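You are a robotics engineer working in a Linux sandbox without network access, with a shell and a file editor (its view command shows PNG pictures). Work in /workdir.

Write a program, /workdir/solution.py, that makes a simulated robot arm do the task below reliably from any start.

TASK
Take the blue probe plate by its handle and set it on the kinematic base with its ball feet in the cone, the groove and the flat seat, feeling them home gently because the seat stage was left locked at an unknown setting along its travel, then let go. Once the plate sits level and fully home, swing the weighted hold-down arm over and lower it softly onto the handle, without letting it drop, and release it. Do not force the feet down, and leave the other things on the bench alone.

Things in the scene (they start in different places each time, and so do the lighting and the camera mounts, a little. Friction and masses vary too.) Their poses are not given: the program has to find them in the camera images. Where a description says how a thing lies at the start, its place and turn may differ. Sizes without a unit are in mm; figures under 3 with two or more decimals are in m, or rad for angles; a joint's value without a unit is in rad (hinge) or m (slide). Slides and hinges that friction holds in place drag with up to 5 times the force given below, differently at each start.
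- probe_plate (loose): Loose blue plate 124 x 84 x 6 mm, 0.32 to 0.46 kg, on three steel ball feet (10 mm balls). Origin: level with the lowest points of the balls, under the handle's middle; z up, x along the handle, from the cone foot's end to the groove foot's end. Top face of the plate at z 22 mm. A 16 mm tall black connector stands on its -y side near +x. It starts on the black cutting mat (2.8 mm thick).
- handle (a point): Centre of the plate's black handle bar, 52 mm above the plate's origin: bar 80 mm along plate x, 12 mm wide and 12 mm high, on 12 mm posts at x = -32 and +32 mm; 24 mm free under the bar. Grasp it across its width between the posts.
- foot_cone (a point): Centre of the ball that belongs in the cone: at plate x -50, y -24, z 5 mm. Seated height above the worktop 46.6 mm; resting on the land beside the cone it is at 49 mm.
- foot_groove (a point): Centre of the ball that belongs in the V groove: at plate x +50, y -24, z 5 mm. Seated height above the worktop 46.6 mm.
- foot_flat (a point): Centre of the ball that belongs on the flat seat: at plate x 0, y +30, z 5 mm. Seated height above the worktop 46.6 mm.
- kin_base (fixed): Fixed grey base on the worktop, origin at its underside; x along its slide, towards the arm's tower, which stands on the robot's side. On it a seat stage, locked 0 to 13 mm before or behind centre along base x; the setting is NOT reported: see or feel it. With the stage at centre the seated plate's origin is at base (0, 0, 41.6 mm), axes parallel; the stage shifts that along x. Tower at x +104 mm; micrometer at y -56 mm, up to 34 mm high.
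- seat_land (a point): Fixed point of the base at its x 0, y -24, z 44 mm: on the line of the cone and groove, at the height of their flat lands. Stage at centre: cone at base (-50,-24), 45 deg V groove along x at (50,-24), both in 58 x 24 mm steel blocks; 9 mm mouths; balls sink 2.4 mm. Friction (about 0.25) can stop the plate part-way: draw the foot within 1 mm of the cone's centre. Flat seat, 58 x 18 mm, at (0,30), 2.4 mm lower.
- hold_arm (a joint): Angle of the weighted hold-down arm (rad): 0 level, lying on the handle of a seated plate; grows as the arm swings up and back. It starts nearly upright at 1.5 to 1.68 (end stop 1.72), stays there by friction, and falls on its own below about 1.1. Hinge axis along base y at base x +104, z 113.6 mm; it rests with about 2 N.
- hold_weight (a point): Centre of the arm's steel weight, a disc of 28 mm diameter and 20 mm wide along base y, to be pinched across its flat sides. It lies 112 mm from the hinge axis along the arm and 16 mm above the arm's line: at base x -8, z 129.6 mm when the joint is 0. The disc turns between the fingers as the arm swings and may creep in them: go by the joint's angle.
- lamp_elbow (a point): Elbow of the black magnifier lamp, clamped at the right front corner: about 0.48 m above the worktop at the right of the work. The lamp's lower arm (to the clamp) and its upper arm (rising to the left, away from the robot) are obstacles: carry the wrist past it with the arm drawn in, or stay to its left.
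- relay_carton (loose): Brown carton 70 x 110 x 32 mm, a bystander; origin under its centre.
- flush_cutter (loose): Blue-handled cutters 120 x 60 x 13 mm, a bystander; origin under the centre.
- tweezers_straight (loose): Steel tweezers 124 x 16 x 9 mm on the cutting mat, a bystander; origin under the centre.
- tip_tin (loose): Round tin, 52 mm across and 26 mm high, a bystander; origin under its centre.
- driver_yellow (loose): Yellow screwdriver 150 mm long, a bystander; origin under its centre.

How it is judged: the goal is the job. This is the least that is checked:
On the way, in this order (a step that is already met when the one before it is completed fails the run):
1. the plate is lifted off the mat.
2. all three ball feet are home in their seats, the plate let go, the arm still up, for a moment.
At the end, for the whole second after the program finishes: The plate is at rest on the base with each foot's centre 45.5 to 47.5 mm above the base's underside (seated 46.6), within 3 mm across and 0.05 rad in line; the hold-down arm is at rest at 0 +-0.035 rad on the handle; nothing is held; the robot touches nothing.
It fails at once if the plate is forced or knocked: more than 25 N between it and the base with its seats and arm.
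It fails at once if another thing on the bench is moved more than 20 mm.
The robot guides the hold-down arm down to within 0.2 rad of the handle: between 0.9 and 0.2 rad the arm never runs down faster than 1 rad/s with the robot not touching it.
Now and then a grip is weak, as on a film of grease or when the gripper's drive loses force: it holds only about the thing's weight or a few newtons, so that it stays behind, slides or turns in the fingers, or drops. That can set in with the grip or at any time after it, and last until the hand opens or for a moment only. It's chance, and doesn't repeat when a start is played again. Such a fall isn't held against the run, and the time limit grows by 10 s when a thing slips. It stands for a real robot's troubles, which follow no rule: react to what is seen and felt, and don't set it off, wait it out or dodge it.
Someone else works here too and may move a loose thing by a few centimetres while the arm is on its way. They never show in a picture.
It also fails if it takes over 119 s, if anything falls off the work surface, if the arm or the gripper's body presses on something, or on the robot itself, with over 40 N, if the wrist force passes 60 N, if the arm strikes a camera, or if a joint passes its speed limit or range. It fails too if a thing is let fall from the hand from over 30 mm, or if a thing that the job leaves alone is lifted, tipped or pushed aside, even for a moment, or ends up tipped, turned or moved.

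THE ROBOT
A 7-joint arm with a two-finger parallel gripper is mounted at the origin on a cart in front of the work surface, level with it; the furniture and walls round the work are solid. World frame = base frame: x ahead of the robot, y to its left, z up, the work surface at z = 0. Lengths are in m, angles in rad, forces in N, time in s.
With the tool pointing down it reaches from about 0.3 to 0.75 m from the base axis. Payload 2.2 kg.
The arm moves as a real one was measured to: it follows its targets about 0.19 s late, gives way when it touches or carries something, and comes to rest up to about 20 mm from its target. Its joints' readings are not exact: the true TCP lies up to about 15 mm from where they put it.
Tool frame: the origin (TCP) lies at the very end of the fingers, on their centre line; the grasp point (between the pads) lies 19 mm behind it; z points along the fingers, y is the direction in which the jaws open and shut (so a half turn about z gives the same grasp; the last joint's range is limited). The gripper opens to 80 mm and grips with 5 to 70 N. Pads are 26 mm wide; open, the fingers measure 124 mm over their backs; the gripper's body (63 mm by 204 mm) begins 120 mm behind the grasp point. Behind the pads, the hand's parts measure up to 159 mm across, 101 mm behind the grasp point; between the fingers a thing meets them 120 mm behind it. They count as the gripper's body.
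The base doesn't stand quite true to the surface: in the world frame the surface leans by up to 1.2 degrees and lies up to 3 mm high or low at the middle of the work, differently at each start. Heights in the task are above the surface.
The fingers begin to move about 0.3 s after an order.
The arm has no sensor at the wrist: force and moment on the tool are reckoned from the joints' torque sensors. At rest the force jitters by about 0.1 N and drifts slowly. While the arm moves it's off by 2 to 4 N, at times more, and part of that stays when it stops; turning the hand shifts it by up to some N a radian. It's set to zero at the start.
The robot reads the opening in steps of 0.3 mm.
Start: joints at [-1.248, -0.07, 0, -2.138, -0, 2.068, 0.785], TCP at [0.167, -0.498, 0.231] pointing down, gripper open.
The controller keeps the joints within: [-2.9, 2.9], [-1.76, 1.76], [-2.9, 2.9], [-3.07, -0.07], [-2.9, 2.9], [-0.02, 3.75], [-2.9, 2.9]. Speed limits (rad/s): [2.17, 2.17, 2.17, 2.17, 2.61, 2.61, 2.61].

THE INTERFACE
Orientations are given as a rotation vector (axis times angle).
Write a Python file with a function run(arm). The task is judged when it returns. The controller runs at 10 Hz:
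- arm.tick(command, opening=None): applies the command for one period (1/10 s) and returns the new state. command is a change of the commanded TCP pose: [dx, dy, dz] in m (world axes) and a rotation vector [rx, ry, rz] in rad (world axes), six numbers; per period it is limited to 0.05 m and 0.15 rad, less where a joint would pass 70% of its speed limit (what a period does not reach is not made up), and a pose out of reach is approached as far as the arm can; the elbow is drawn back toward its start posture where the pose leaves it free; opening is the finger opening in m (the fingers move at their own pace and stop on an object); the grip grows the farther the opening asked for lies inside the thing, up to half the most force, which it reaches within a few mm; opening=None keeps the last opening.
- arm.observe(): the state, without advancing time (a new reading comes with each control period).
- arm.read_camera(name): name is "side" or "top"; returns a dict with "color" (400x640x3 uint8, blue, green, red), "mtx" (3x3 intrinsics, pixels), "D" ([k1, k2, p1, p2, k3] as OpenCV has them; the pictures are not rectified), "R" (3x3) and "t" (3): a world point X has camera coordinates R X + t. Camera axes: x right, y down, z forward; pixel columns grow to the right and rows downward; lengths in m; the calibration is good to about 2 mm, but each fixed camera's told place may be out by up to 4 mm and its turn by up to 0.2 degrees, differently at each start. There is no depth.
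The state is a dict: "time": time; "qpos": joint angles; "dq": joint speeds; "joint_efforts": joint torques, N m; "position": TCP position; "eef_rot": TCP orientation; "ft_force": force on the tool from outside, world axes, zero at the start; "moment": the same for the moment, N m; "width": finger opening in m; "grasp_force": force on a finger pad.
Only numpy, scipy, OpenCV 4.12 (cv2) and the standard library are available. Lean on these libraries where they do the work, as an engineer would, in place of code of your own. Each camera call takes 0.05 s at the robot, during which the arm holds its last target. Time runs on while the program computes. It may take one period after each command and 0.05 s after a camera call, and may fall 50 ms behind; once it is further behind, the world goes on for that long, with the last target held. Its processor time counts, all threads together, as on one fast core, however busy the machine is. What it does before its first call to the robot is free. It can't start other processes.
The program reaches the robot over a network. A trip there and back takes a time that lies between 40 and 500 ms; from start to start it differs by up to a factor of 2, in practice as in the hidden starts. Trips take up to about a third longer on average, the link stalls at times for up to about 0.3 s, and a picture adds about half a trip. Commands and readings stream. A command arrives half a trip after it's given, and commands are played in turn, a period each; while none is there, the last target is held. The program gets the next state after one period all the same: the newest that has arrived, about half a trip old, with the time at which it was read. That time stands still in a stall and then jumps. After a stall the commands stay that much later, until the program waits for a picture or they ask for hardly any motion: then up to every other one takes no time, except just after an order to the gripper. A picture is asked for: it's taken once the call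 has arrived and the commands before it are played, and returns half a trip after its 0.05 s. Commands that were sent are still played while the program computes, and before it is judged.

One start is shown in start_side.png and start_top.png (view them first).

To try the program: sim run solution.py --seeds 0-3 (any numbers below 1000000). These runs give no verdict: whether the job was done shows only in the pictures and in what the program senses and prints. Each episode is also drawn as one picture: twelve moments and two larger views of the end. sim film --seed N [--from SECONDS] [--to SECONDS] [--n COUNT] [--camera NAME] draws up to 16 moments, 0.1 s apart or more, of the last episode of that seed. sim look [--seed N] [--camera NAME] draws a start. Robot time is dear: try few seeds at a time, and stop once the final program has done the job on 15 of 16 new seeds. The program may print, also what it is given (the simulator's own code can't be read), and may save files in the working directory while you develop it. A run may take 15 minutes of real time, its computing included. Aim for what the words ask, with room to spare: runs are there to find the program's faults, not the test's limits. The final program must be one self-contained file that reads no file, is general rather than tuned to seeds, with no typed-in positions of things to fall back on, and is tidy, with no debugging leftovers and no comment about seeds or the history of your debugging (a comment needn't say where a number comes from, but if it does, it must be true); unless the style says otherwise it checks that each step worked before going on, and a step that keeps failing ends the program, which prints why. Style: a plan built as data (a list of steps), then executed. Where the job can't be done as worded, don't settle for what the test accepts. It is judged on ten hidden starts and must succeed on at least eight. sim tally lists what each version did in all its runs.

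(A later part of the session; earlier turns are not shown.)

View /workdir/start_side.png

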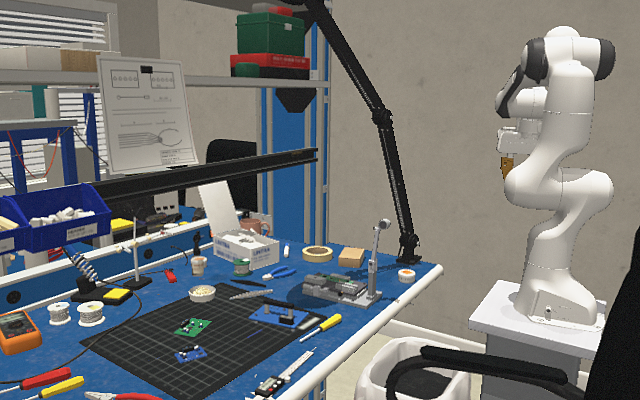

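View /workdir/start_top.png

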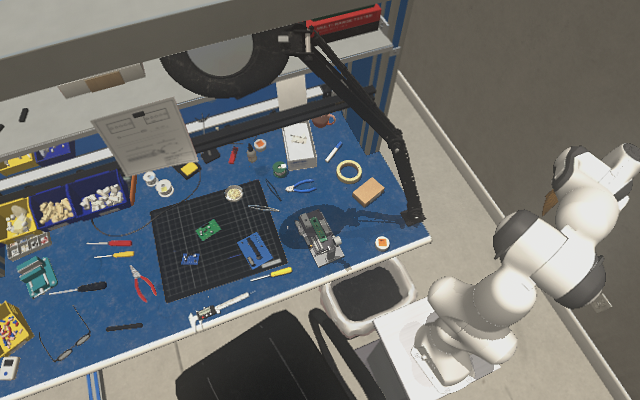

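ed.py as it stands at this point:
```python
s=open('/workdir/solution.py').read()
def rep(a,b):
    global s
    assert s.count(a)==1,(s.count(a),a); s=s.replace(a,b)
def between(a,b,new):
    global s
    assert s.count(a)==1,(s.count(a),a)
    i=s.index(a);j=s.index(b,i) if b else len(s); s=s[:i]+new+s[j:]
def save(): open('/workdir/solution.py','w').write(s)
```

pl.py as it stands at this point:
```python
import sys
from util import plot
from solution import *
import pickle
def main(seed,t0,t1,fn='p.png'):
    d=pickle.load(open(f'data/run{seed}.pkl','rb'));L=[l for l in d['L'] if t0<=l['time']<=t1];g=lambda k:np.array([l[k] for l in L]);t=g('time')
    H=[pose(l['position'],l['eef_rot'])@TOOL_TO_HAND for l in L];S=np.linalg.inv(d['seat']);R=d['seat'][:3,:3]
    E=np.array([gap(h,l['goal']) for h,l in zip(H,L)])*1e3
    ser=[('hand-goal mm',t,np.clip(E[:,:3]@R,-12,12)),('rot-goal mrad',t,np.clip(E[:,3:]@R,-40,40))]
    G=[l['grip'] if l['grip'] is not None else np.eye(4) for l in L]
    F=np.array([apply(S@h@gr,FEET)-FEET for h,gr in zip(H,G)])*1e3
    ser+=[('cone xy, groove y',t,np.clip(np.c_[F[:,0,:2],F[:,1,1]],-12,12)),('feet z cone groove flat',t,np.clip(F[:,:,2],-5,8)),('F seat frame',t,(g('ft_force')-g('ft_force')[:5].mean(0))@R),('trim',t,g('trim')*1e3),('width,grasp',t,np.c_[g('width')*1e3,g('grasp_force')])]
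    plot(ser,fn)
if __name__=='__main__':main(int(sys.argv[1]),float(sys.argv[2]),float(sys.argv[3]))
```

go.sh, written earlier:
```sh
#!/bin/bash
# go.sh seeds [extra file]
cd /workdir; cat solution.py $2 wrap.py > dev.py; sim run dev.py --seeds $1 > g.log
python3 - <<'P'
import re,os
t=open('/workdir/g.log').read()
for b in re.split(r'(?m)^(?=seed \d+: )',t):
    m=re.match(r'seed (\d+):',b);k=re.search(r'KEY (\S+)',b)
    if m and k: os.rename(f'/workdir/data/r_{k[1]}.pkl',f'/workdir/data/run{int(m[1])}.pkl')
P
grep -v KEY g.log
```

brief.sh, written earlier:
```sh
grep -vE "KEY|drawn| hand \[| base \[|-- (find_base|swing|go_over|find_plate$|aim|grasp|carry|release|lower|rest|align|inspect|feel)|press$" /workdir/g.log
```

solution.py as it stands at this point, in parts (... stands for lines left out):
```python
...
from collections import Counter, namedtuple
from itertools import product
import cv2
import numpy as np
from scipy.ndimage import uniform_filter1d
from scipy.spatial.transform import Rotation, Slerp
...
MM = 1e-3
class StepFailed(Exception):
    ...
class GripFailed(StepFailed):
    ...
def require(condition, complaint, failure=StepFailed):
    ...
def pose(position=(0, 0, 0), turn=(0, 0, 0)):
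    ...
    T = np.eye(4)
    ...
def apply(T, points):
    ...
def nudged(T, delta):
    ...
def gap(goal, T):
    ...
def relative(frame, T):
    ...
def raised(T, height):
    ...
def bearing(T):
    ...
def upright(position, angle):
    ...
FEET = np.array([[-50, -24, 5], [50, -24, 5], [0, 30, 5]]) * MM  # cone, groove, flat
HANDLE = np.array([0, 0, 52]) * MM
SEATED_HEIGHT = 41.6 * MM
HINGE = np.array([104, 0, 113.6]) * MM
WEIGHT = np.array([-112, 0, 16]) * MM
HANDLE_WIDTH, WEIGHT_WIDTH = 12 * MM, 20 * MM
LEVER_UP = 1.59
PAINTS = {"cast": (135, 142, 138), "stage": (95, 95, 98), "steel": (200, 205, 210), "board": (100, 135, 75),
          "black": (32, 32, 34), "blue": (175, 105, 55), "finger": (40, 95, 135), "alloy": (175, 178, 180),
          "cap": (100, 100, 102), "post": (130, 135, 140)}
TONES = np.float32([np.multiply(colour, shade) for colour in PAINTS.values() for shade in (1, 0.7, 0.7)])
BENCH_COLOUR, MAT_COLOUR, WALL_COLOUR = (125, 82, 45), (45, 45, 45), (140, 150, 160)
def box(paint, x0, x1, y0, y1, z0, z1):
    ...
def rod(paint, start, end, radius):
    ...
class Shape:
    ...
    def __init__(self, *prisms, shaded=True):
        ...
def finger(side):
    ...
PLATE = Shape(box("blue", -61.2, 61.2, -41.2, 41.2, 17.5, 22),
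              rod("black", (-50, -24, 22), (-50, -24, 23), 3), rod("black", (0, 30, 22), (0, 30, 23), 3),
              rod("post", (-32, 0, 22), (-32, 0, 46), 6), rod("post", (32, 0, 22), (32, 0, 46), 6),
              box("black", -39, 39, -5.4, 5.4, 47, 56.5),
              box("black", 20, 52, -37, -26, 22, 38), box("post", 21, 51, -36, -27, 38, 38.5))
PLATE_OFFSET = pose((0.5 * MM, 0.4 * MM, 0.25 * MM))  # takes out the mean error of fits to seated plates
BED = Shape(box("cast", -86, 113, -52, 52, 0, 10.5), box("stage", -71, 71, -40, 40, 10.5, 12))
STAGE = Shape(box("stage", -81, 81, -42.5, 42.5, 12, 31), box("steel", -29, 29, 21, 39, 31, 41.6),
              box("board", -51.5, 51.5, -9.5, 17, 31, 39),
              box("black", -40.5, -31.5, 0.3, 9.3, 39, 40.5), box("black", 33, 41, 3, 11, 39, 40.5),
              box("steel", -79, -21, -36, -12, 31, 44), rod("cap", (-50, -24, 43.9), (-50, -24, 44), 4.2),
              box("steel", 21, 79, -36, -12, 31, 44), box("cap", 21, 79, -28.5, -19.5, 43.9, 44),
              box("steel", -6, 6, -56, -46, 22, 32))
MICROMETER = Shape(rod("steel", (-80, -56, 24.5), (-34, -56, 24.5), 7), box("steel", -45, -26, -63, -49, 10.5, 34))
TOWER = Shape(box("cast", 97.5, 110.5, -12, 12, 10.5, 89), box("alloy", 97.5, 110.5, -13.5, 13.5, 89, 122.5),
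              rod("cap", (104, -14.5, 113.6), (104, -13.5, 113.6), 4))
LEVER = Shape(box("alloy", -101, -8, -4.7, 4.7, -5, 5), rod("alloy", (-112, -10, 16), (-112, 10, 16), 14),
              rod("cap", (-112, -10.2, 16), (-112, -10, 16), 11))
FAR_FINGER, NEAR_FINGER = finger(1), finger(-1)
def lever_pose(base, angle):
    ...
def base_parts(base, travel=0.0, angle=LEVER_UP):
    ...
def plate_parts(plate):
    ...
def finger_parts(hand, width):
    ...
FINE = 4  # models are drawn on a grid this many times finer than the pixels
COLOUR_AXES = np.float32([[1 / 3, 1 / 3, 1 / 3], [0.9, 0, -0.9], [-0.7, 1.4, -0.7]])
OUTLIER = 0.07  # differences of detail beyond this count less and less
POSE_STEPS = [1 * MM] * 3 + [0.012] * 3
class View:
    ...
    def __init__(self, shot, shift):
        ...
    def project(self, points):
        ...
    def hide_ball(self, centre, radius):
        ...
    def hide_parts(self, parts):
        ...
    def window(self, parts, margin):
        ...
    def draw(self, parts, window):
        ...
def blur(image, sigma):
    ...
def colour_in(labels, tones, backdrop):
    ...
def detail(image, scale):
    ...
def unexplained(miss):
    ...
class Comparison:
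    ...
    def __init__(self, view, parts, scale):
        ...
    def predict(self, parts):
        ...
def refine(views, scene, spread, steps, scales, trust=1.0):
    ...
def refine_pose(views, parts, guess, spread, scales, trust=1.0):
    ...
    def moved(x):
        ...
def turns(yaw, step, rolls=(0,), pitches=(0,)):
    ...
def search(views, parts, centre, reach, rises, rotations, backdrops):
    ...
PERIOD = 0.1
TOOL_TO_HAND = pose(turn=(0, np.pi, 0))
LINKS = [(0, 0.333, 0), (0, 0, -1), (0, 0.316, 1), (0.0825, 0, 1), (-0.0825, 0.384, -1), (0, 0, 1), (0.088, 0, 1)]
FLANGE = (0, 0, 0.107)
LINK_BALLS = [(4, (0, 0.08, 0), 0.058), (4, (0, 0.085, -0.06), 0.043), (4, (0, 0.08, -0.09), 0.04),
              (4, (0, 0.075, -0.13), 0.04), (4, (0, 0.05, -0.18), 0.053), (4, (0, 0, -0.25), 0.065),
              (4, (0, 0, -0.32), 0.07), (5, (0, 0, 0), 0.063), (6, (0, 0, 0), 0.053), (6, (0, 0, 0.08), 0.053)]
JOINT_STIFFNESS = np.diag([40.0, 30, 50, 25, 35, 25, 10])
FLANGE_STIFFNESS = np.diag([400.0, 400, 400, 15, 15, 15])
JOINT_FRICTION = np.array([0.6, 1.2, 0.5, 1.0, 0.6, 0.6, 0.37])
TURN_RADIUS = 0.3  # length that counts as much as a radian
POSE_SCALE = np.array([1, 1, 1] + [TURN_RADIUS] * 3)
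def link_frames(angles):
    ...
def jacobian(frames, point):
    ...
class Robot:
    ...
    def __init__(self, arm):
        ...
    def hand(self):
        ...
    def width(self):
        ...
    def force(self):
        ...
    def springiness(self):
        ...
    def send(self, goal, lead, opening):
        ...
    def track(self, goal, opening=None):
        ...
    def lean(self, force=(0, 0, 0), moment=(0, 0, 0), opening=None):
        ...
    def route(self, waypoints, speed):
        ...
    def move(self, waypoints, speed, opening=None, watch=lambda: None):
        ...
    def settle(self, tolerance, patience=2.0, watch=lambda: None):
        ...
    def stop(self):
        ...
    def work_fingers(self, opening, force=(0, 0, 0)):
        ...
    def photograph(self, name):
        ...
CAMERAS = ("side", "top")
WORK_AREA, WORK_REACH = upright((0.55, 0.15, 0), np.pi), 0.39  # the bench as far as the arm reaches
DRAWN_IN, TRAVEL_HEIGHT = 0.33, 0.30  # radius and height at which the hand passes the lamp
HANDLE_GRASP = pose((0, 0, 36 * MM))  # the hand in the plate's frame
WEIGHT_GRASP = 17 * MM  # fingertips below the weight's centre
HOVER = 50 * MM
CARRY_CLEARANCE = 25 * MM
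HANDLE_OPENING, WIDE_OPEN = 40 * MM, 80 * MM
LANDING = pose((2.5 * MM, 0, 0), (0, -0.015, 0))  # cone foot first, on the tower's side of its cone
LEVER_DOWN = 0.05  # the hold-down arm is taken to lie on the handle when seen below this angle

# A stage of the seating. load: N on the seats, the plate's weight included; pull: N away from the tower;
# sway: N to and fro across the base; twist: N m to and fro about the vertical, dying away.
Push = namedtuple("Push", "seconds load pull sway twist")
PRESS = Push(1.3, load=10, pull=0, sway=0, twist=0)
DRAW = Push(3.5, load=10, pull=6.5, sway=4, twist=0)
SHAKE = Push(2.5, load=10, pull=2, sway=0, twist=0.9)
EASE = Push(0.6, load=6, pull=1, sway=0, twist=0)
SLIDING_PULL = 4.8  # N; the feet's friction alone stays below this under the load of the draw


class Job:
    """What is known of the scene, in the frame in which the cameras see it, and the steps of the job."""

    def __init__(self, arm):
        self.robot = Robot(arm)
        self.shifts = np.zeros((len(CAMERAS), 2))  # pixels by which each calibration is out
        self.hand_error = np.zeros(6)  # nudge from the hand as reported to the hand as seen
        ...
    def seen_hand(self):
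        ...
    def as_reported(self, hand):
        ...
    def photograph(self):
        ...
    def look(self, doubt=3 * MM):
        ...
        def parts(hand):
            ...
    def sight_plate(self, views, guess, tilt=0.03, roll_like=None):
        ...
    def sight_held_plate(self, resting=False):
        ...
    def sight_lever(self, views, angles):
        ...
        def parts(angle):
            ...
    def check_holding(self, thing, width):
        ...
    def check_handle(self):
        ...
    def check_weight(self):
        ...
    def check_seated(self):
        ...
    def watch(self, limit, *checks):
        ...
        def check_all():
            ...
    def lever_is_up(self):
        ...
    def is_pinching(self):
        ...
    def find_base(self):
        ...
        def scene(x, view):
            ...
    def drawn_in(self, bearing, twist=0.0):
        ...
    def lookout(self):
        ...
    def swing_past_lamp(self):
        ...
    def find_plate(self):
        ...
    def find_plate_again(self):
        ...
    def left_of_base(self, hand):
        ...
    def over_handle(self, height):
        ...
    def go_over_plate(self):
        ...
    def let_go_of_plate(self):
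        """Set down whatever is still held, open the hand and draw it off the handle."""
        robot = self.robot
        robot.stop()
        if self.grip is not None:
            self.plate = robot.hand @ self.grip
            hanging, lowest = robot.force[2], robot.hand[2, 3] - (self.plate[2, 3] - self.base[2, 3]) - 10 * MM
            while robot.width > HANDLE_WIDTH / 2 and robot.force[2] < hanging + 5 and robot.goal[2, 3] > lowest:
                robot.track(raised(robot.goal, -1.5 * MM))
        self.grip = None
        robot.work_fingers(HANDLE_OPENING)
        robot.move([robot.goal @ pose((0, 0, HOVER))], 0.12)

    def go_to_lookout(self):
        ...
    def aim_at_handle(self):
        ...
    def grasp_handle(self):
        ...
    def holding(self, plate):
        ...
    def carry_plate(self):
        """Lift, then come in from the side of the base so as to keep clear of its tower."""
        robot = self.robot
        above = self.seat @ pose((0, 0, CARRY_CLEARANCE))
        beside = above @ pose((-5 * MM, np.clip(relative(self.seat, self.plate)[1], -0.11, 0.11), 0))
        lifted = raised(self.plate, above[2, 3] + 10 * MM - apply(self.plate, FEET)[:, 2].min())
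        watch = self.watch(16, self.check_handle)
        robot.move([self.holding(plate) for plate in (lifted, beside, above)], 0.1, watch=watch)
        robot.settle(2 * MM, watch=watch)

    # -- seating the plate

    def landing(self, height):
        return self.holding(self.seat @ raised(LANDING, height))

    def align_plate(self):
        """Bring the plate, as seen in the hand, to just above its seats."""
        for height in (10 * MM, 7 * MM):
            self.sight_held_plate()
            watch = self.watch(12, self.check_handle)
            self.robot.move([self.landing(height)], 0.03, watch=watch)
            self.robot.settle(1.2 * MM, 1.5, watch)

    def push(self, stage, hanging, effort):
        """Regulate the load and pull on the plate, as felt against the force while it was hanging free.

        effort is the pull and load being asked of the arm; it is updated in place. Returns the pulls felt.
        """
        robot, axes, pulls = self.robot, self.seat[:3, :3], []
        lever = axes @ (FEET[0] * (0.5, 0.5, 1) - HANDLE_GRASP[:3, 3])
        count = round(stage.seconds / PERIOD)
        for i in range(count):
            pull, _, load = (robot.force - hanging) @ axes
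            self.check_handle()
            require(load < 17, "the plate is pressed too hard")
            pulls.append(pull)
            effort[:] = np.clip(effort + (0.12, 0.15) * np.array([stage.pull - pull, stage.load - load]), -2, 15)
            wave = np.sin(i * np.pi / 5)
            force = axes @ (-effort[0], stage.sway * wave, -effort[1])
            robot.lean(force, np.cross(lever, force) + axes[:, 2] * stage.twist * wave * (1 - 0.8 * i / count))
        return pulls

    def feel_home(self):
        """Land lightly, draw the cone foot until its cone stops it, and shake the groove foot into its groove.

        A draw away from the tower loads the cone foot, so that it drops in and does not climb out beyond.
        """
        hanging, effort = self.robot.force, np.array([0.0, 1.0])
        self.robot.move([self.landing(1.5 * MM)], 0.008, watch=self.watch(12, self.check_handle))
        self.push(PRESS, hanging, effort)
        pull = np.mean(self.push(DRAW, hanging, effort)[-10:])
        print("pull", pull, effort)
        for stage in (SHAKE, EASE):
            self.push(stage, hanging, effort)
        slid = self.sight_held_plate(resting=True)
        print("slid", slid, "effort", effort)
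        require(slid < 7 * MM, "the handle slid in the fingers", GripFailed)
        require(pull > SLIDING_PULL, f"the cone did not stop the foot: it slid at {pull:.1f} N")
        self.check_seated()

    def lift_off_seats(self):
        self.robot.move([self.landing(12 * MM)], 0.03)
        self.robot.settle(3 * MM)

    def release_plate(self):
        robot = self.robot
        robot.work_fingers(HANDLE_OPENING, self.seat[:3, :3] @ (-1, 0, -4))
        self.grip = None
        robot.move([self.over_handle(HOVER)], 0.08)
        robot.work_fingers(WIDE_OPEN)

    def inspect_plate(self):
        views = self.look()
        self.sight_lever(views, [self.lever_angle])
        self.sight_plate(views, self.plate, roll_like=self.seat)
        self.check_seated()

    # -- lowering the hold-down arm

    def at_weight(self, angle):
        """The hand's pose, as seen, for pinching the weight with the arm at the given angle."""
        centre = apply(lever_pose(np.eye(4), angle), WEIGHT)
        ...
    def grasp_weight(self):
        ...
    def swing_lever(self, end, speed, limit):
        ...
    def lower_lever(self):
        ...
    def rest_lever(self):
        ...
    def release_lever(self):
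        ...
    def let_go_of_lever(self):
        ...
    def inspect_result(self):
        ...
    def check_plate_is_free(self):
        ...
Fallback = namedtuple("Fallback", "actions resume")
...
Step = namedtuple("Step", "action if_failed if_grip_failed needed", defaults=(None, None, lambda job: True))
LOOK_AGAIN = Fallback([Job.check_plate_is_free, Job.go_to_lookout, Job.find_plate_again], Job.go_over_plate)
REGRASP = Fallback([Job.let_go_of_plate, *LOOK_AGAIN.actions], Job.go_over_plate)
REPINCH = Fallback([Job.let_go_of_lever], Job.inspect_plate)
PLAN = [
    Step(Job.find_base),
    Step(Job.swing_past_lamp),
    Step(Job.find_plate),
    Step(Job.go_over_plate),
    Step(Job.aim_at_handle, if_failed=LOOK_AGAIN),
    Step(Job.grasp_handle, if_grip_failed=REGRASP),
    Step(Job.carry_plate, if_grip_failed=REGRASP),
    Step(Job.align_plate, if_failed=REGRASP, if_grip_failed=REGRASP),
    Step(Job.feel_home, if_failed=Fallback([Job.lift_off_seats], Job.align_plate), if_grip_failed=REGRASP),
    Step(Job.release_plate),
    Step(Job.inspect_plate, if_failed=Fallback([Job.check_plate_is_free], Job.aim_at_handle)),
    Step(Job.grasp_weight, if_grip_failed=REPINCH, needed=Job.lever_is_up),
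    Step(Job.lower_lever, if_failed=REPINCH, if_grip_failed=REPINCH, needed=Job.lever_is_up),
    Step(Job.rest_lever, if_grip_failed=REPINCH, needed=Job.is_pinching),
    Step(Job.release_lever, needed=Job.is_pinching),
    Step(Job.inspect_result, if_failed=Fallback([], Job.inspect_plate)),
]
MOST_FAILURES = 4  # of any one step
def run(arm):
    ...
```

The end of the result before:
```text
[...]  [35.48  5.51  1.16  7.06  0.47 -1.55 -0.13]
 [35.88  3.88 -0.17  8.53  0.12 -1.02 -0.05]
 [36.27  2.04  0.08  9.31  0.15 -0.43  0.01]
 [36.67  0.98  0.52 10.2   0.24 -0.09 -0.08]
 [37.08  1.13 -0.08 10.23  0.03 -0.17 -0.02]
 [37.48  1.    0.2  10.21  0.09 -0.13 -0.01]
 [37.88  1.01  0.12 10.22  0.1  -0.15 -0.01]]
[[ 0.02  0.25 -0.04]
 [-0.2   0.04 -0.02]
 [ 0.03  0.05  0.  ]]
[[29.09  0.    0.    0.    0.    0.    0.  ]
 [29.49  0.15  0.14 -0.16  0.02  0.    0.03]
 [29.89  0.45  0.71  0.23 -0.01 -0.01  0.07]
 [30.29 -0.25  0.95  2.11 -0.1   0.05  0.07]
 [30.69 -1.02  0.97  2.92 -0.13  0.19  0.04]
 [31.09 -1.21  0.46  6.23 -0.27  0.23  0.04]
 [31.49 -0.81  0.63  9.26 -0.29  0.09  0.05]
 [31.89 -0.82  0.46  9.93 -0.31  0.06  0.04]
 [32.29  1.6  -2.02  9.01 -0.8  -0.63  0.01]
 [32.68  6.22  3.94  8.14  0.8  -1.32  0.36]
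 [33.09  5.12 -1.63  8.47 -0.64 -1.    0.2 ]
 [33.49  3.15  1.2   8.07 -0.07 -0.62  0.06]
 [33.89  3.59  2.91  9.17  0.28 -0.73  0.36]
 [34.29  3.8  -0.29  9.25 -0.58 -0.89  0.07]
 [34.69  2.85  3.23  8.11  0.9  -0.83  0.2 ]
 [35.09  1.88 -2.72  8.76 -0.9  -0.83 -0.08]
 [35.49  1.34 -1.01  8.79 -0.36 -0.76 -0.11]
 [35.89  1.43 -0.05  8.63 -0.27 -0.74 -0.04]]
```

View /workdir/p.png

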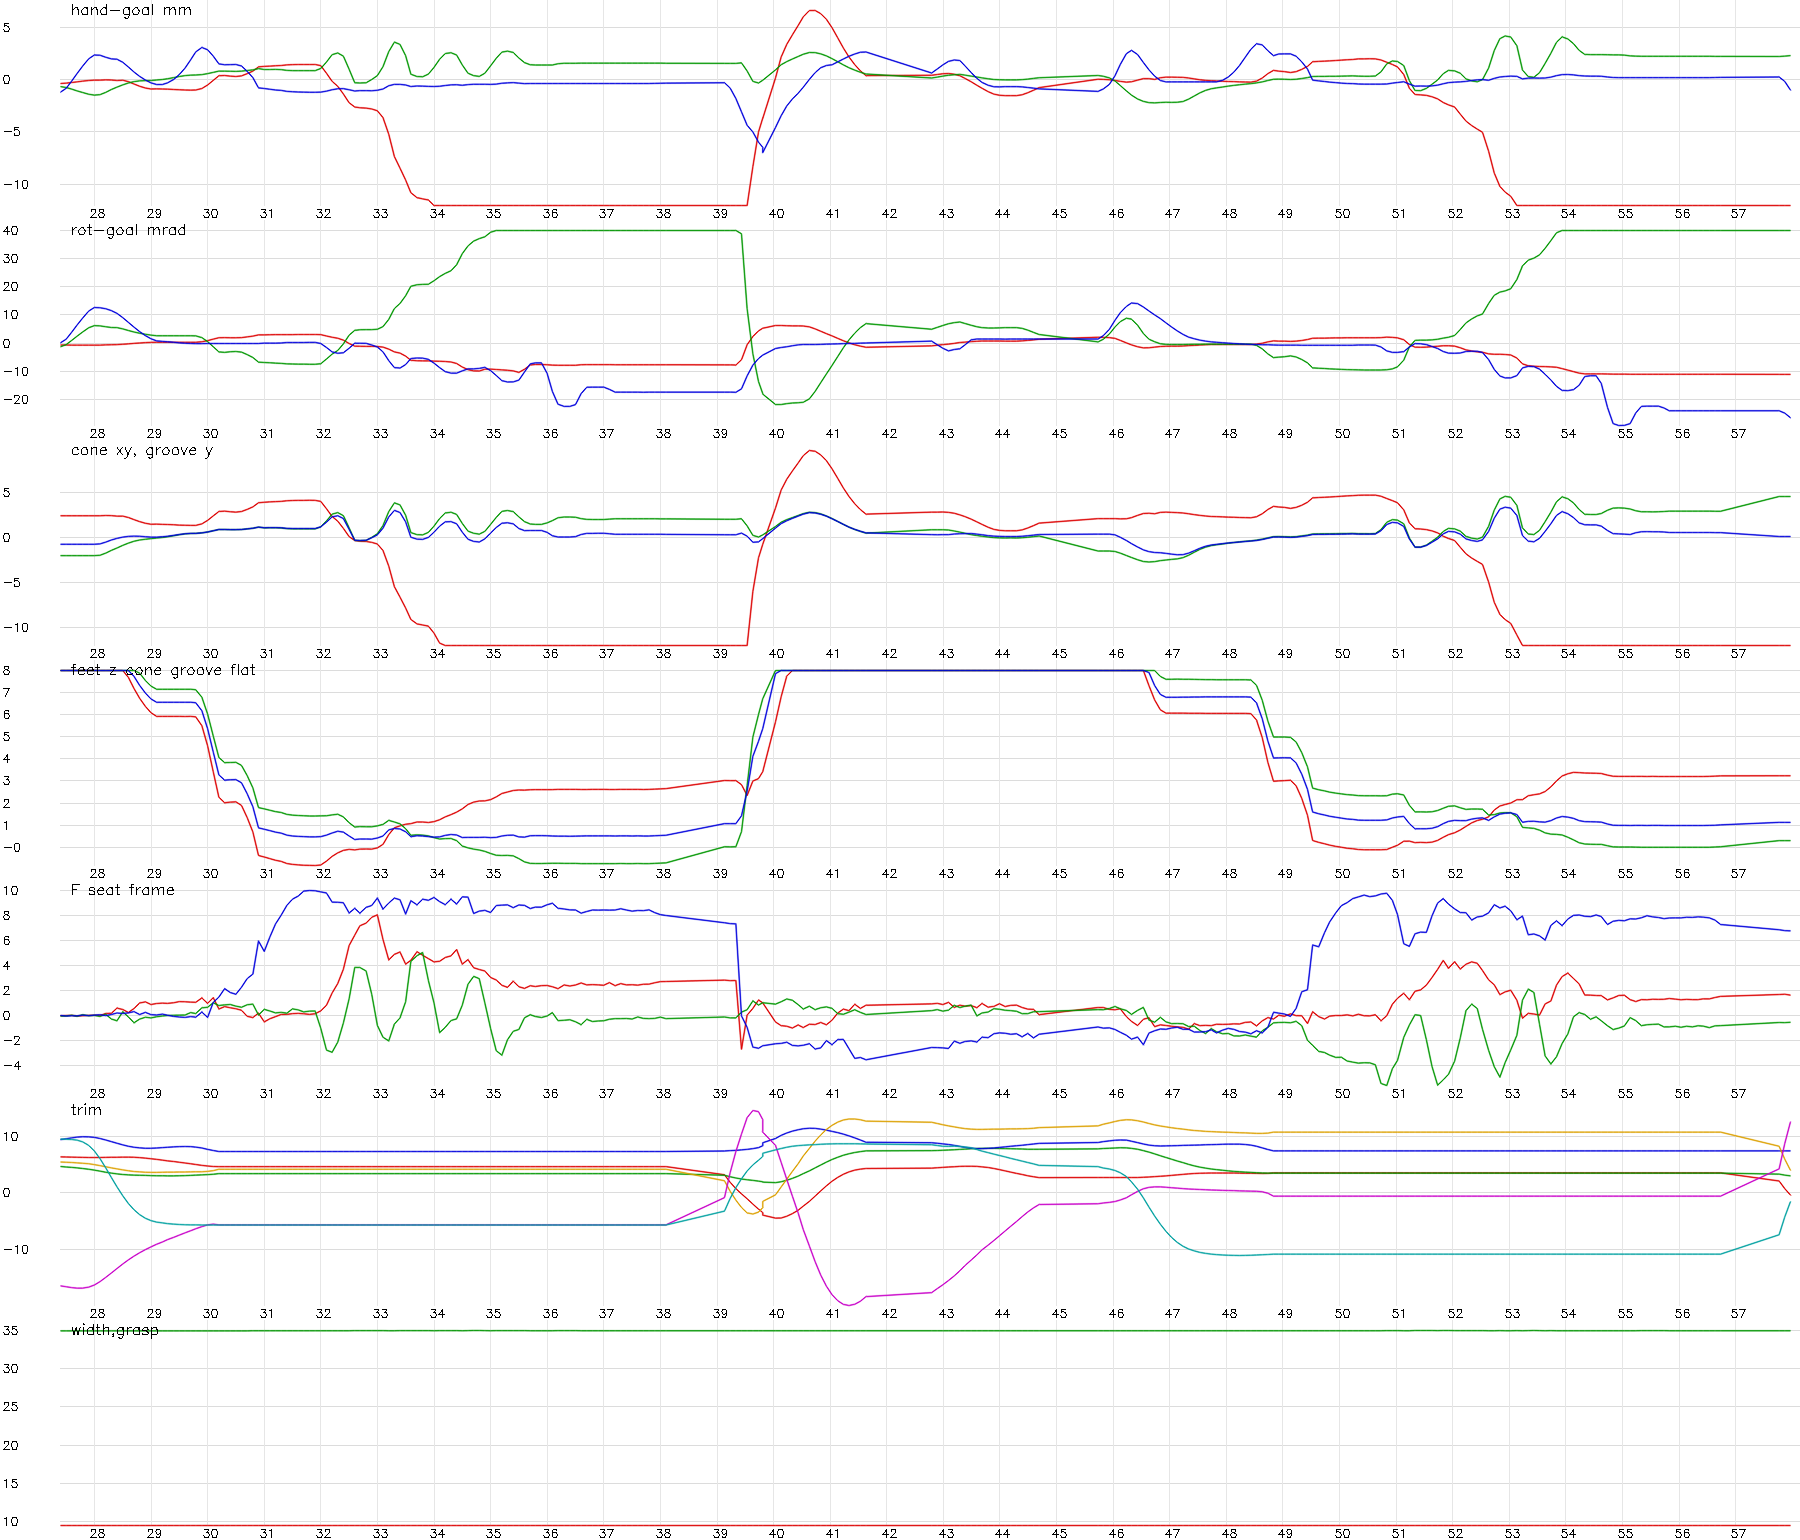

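```bash
cd /workdir; python3 - <<'E'
from ed import *
between("LANDING = pose(","LEVER_DOWN =","LANDING_OFFSET = 2.5 * MM  # the cone foot lands this far to the tower's side of its cone\nLIGHT_GRIP = HANDLE_WIDTH - 1.7 * MM  # opening at which the handle is held but can pivot\n")
between("# A stage of the seating.","class Job:",'''# A stage of the seating. tilt: rad by which the hand dips the cone foot; load: N on the seats, the plate's
# weight included; pull: N away from the tower; sway: N to and fro across the base; twist: N m to and fro.
Push = namedtuple("Push", "seconds tilt load pull sway twist")
PRESS = Push(1.3, tilt=0.04, load=10, pull=0, sway=0, twist=0)
DRAW = Push(5.0, tilt=0.04, load=10, pull=5.5, sway=3, twist=0)
SHAKE = Push(2.5, tilt=0.015, load=10, pull=1, sway=1.5, twist=0.9)
EASE = Push(0.6, tilt=0.015, load=6, pull=1, sway=0, twist=0)
SWAY_PERIODS = 10
STOPPED_PULL = 4.7  # N; more than the feet's friction under the load of the draw
LONGEST_DRAW = 12 * MM


''')
between("    def landing(","    def align_plate",'''    def landing(self, height, tilt=PRESS.tilt):
        """The hand's goal for the cone foot at the given height above its seat, leading the other feet."""
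        dipped = pose(FEET[0] + (LANDING_OFFSET, 0, height), (0, -tilt, 0)) @ pose(-FEET[0])
        return self.holding(self.seat @ dipped)

''')
between("    def push(","    def lift_off_seats",'''    def push(self, stage, hanging, effort):
        """Regulate the load and pull on the plate, as felt against the force while it was hanging free.

        effort is the pull and load being asked of the arm, and is updated in place.
        Yields the pull felt and the hand's place along the base, period by period.
        """
        robot, axes = self.robot, self.seat[:3, :3]
        robot.goal = self.landing(1.5 * MM, stage.tilt)
        lever = axes @ (FEET[0] * (0.5, 0.5, 1) - HANDLE_GRASP[:3, 3])
        count = round(stage.seconds / PERIOD)
        for i in range(count):
            pull, _, load = (robot.force - hanging) @ axes
            self.check_handle()
            require(load < 17, "the plate is pressed too hard")
            yield pull, robot.hand[:3, 3] @ axes[:, 0]
            effort[:] = np.clip(effort + (0.1, 0.15) * np.array([stage.pull - pull, stage.load - load]), -3, 16)
            wave = np.sin(2 * np.pi * i / SWAY_PERIODS)
            force = axes @ (-effort[0], stage.sway * wave, -effort[1])
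            twist = axes[:, 2] * stage.twist * wave * (1 - 0.8 * i / count)
            robot.lean(force, np.cross(lever, force) + twist, LIGHT_GRIP)

    def draw_into_cone(self, hanging, effort):
        """Draw the plate along its groove; true once it has stood firm against the pull for a whole sway."""
        pulls, places = [], []
        for pull, place in self.push(DRAW, hanging, effort):
            pulls.append(pull)
            places.append(place)
            if places[0] - place > LONGEST_DRAW:
                break
            if len(pulls) > SWAY_PERIODS and np.mean(pulls[-SWAY_PERIODS:]) > STOPPED_PULL:
                if abs(places[-1 - SWAY_PERIODS] - place) < 0.8 * MM:
                    print("caught", len(pulls), np.mean(pulls[-10:]), (places[0] - place) / MM, effort)
                    return True
        print("missed", len(pulls), np.mean(pulls[-10:]), (places[0] - place) / MM, effort)
        return False

    def feel_home(self):
        """Land lightly, draw the cone foot until its cone stops it, and shake the groove foot into its groove.

        Both the tilt and a draw away from the tower load the cone foot, so that it does not climb out again.
        """
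        hanging, effort = self.robot.force, np.array([0.0, 1.0])
        self.robot.move([self.landing(1.5 * MM)], 0.008, watch=self.watch(12, self.check_handle))
        list(self.push(PRESS, hanging, effort))
        caught = self.draw_into_cone(hanging, effort)
        for stage in (SHAKE, EASE) if caught else (EASE,):
            list(self.push(stage, hanging, effort))
        slid = self.sight_held_plate(resting=True)
        print("slid", slid, "effort", effort, self.robot.state["grasp_force"])
        require(slid < 7 * MM, "the handle slid in the fingers", GripFailed)
        require(caught, "the cone did not stop its foot")
        self.check_seated()

''')
rep('''        self.robot.move([self.landing(12 * MM)], 0.03)
''','''        robot = self.robot
        robot.stop()
        robot.work_fingers(0.0)
        robot.move([raised(robot.goal, 10 * MM), self.landing(12 * MM)], 0.04)
''')
rep("        self.robot.settle(3 * MM)\n\n    def release_plate","        robot.settle(3 * MM)\n\n    def release_plate")
save()
E
./go.sh 7-10 >/dev/null; bash brief.sh;python3 pl.py 8 25 42; mv p.png p1.png;  python3 pl.py 7 24 41
```

View /workdir/p1.png

View /workdir/p.png

```text
seed 7: ran (65.53 s, 2.97 s of it while the program computed)
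  peaks (forces smoothed over 0.04 s; joint_speed as a share of its limit): {'wrist_N': 9.15, 'joint_speed': 0.5}
  printed:
    6.8 plate [  35.9 -198.7  -39.4    7.1   -8.3 -193.3] [0.86 0.9 ]
    11.2 plate [  35.  -199.4  -39.2   -1.1    5.3 -182.9] [0.86 0.86]
    15.8 grasp 0.00957 34.98401641845703
    22.2 plate [  2.5  -7.1  29.5 -14.5  -9.4   2. ] [0.85 0.87]
    25.7 plate [ -0.5  -0.8   8.9  -0.6 -39.4  13.3] [0.85 0.89]
    33.5 caught 37 6.307886602893738 9.879898661027896 [ 8.22733331 11.22461754]
    37.5 plate [-0.5  0.  -0.1 -0.1 -0.4  1.2] [0.9  0.88]
    37.5 slid 0.0009881449771534756 effort [1.30382667 5.54729818] 9.997071325778961
    37.5 feet [-0.5 -0.1 -0.1 -0.5  0.1 -0. ]
    41.8 lever 1.658 [0.86 0.8 ]
    41.9 plate [-0.7 -0.2  0.1 -0.   7.9  2.9] [0.9 0.9]
    41.9 feet [-0.6 -0.3  0.5 -0.6 -0.  -0.3]
    50.6 grasp 0.01827 22.25662261247635
    56.4 lever 0.246 [0.88 0.93]
    60.4 lever -0.01 [0.78 0.91]
    64.0 lever -0.011 [0.81 0.88]
    64.1 plate [-0.8  0.2  0.1  0.   8.5  4.1] [0.9  0.89]
    64.1 feet [-0.7 -0.   0.5 -0.7  0.4 -0.4]
    64.1 Done: the plate is seated and the hold-down arm rests on its handle.
seed 8: ran (66.12 s, 2.97 s of it while the program computed)
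  peaks (forces smoothed over 0.04 s; joint_speed as a share of its limit): {'wrist_N': 14.11, 'joint_speed': 0.5}; upsets: ['probe_plate was moved 16 mm at 10.3 s']
  printed:
    8.1 plate [ -42.  -177.4  -38.8    7.6   -4.9 -449.7] [0.9  0.89]
    13.5 plate [ -53.2 -189.2  -39.    -0.6   -2.4 -449.4] [0.85 0.89]
    17.3 grasp 0.00957 34.99503940343857
    24.2 plate [  4.2  -1.9  29.  -15.4   5.6 -12. ] [0.85 0.89]
    27.8 plate [  0.5  -1.6  11.   -0.6 -27.8  16.3] [0.84 0.87]
    35.1 caught 28 5.252062333167852 7.145625381229759 [ 9.49329167 13.72112687]
    39.1 plate [-0.4  0.5  0.4 -0.3 -5.7 14.8] [0.85 0.89]
    39.1 slid 0.0009032591619885786 effort [1.89059404 5.66243536] 10.552066527307034
    39.1 feet [-0.1 -0.3  0.1 -0.1  1.2  0.7]
    43.6 lever 1.577 [0.87 0.9 ]
    43.7 plate [-0.2 -0.4  0.2 -0.1  6.9  8.6] [0.84 0.88]
    43.7 feet [ 0.  -0.9  0.5  0.  -0.  -0.2]
    51.3 grasp 0.01827 21.991020441055298
    56.9 lever 0.248 [0.89 0.96]
    61.0 lever -0.006 [0.85 0.94]
    64.6 lever -0.007 [0.81 0.9 ]
    64.7 plate [ 0.1 -0.1  0.   0.1  3.4  5.7] [0.77 0.87]
    64.7 feet [ 0.2 -0.3  0.2  0.2  0.2 -0.2]
    64.7 Done: the plate is seated and the hold-down arm rests on its handle.
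seed 9: ran (84.08 s, 4.42 s of it while the program computed)
  peaks (forces smoothed over 0.04 s; joint_speed as a share of its limit): {'wrist_N': 12.79, 'joint_speed': 0.5}; upsets: ['probe_plate was moved 22 mm at 9.2 s']
  printed:
    7.0 plate [  -0.9 -200.7  -38.9    0.9    1.5 -428.1] [0.9  0.89]
    11.4 plate [  19.5 -193.5  -38.7   -7.5    3.2 -429. ] [0.87 0.84]
    16.4 grasp 0.01102 6.670035794377327
    17.4 carry_plate failed: the handle is not between the fingers
    17.4 -- let_go_of_plate
    20.1 -- check_plate_is_free
    20.1 -- go_to_lookout
    23.4 -- find_plate_again
    25.4 plate [  19.8 -192.3  -38.6    3.1    0.5 -425.8] [0.88 0.87]
    30.3 plate [  20.1 -193.1  -38.6   -4.1    0.5 -423.7] [0.87 0.82]
    34.8 grasp 0.00841 34.99975919723511
    41.7 plate [ -2.7  -5.1  26.5 -15.5  -1.5 -12.9] [0.86 0.92]
    45.1 plate [  2.   -0.8  11.8   0.7 -35.2  15.6] [0.85 0.91]
    52.2 caught 29 5.200341439460229 5.336142546626066 [ 6.70569235 13.71915979]
    56.3 plate [-0.2 -0.5 -0.1 -0.2 -0.1 12.6] [0.89 0.91]
    56.3 slid 0.000516698769771346 effort [-0.91392933  6.77941932] 10.006529241800308
    56.3 feet [ 0.1 -1.1 -0.1  0.1  0.2 -0.1]
    60.9 lever 1.67 [0.88 0.93]
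    61.0 plate [-0.1 -1.1  0.4  0.   2.6 17.3] [0.81 0.87]
    61.0 feet [ 0.4 -1.9  0.5  0.4 -0.2  0.3]
    68.7 grasp 0.01827 21.920168101787567
    74.6 lever 0.237 [0.93 0.98]
    78.6 lever -0.006 [0.85 0.94]
    82.5 lever -0.009 [0.83 0.9 ]
    82.7 plate [ 0.4 -0.6  0.2  0.1 -6.2  3.8] [0.83 0.84]
    82.7 feet [ 0.5 -0.8 -0.1  0.5 -0.4  0.5]
    82.7 Done: the plate is seated and the hold-down arm rests on its handle.
seed 10: ran (65.38 s, 3.13 s of it while the program computed)
  peaks (forces smoothed over 0.04 s; joint_speed as a share of its limit): {'wrist_N': 33.38, 'joint_speed': 0.51}
  printed:
    6.3 plate [  60.2 -212.   -39.3   24.8   -2.3  -35.2] [0.89 0.91]
    10.6 plate [  59.7 -213.1  -39.3   -1.3    4.7  -22.4] [0.9  0.82]
    13.6 grasp 0.00957 34.996095299720764
    18.9 plate [  4.4   2.4  22.4   6.9 -61.9 -15.7] [0.8  0.89]
    21.8 plate [  2.5  -0.8  14.2  -1.5 -22.8  16.1] [0.91 0.92]
    28.7 caught 28 4.721375172287377 6.588025478058701 [ 9.03876428 14.77498138]
    32.5 plate [-0.3 -0.6  0.1 -0.2  8.6 12.5] [0.89 0.92]
    32.5 slid 0.001257726843527541 effort [2.42425221 8.19847797] 10.002672225236893
    32.5 feet [ 0.  -1.2  0.5  0.   0.1 -0.4]
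    36.5 lever 1.526 [0.88 0.81]
    36.6 plate [-0.4 -0.4 -0.1 -0.   9.6 10.6] [0.88 0.92]
    36.6 feet [-0.1 -0.9  0.3 -0.1  0.1 -0.6]
    43.6 grasp 0.01827 22.271056473255157
    48.4 lever 0.271 [0.85 0.92]
    52.4 lever 0.033 [0.81 0.91]
    52.4 rest_lever failed: the hold-down arm is still 0.03 rad up
    54.6 lever 0.032 [0.81 0.91]
    54.6 rest_lever failed: the hold-down arm is still 0.03 rad up
    56.9 lever 0.031 [0.8  0.91]
    56.9 rest_lever failed: the hold-down arm is still 0.03 rad up
    59.1 lever 0.022 [0.81 0.91]
    63.9 lever -0.006 [0.82 0.87]
    64.0 plate [-0.6 -0.  -0.2 -0.  10.6  6. ] [0.87 0.87]
    64.0 feet [-0.4 -0.3  0.3 -0.4  0.3 -0.7]
    64.0 Done: the plate is seated and the hold-down arm rests on its handle.
4 run
```

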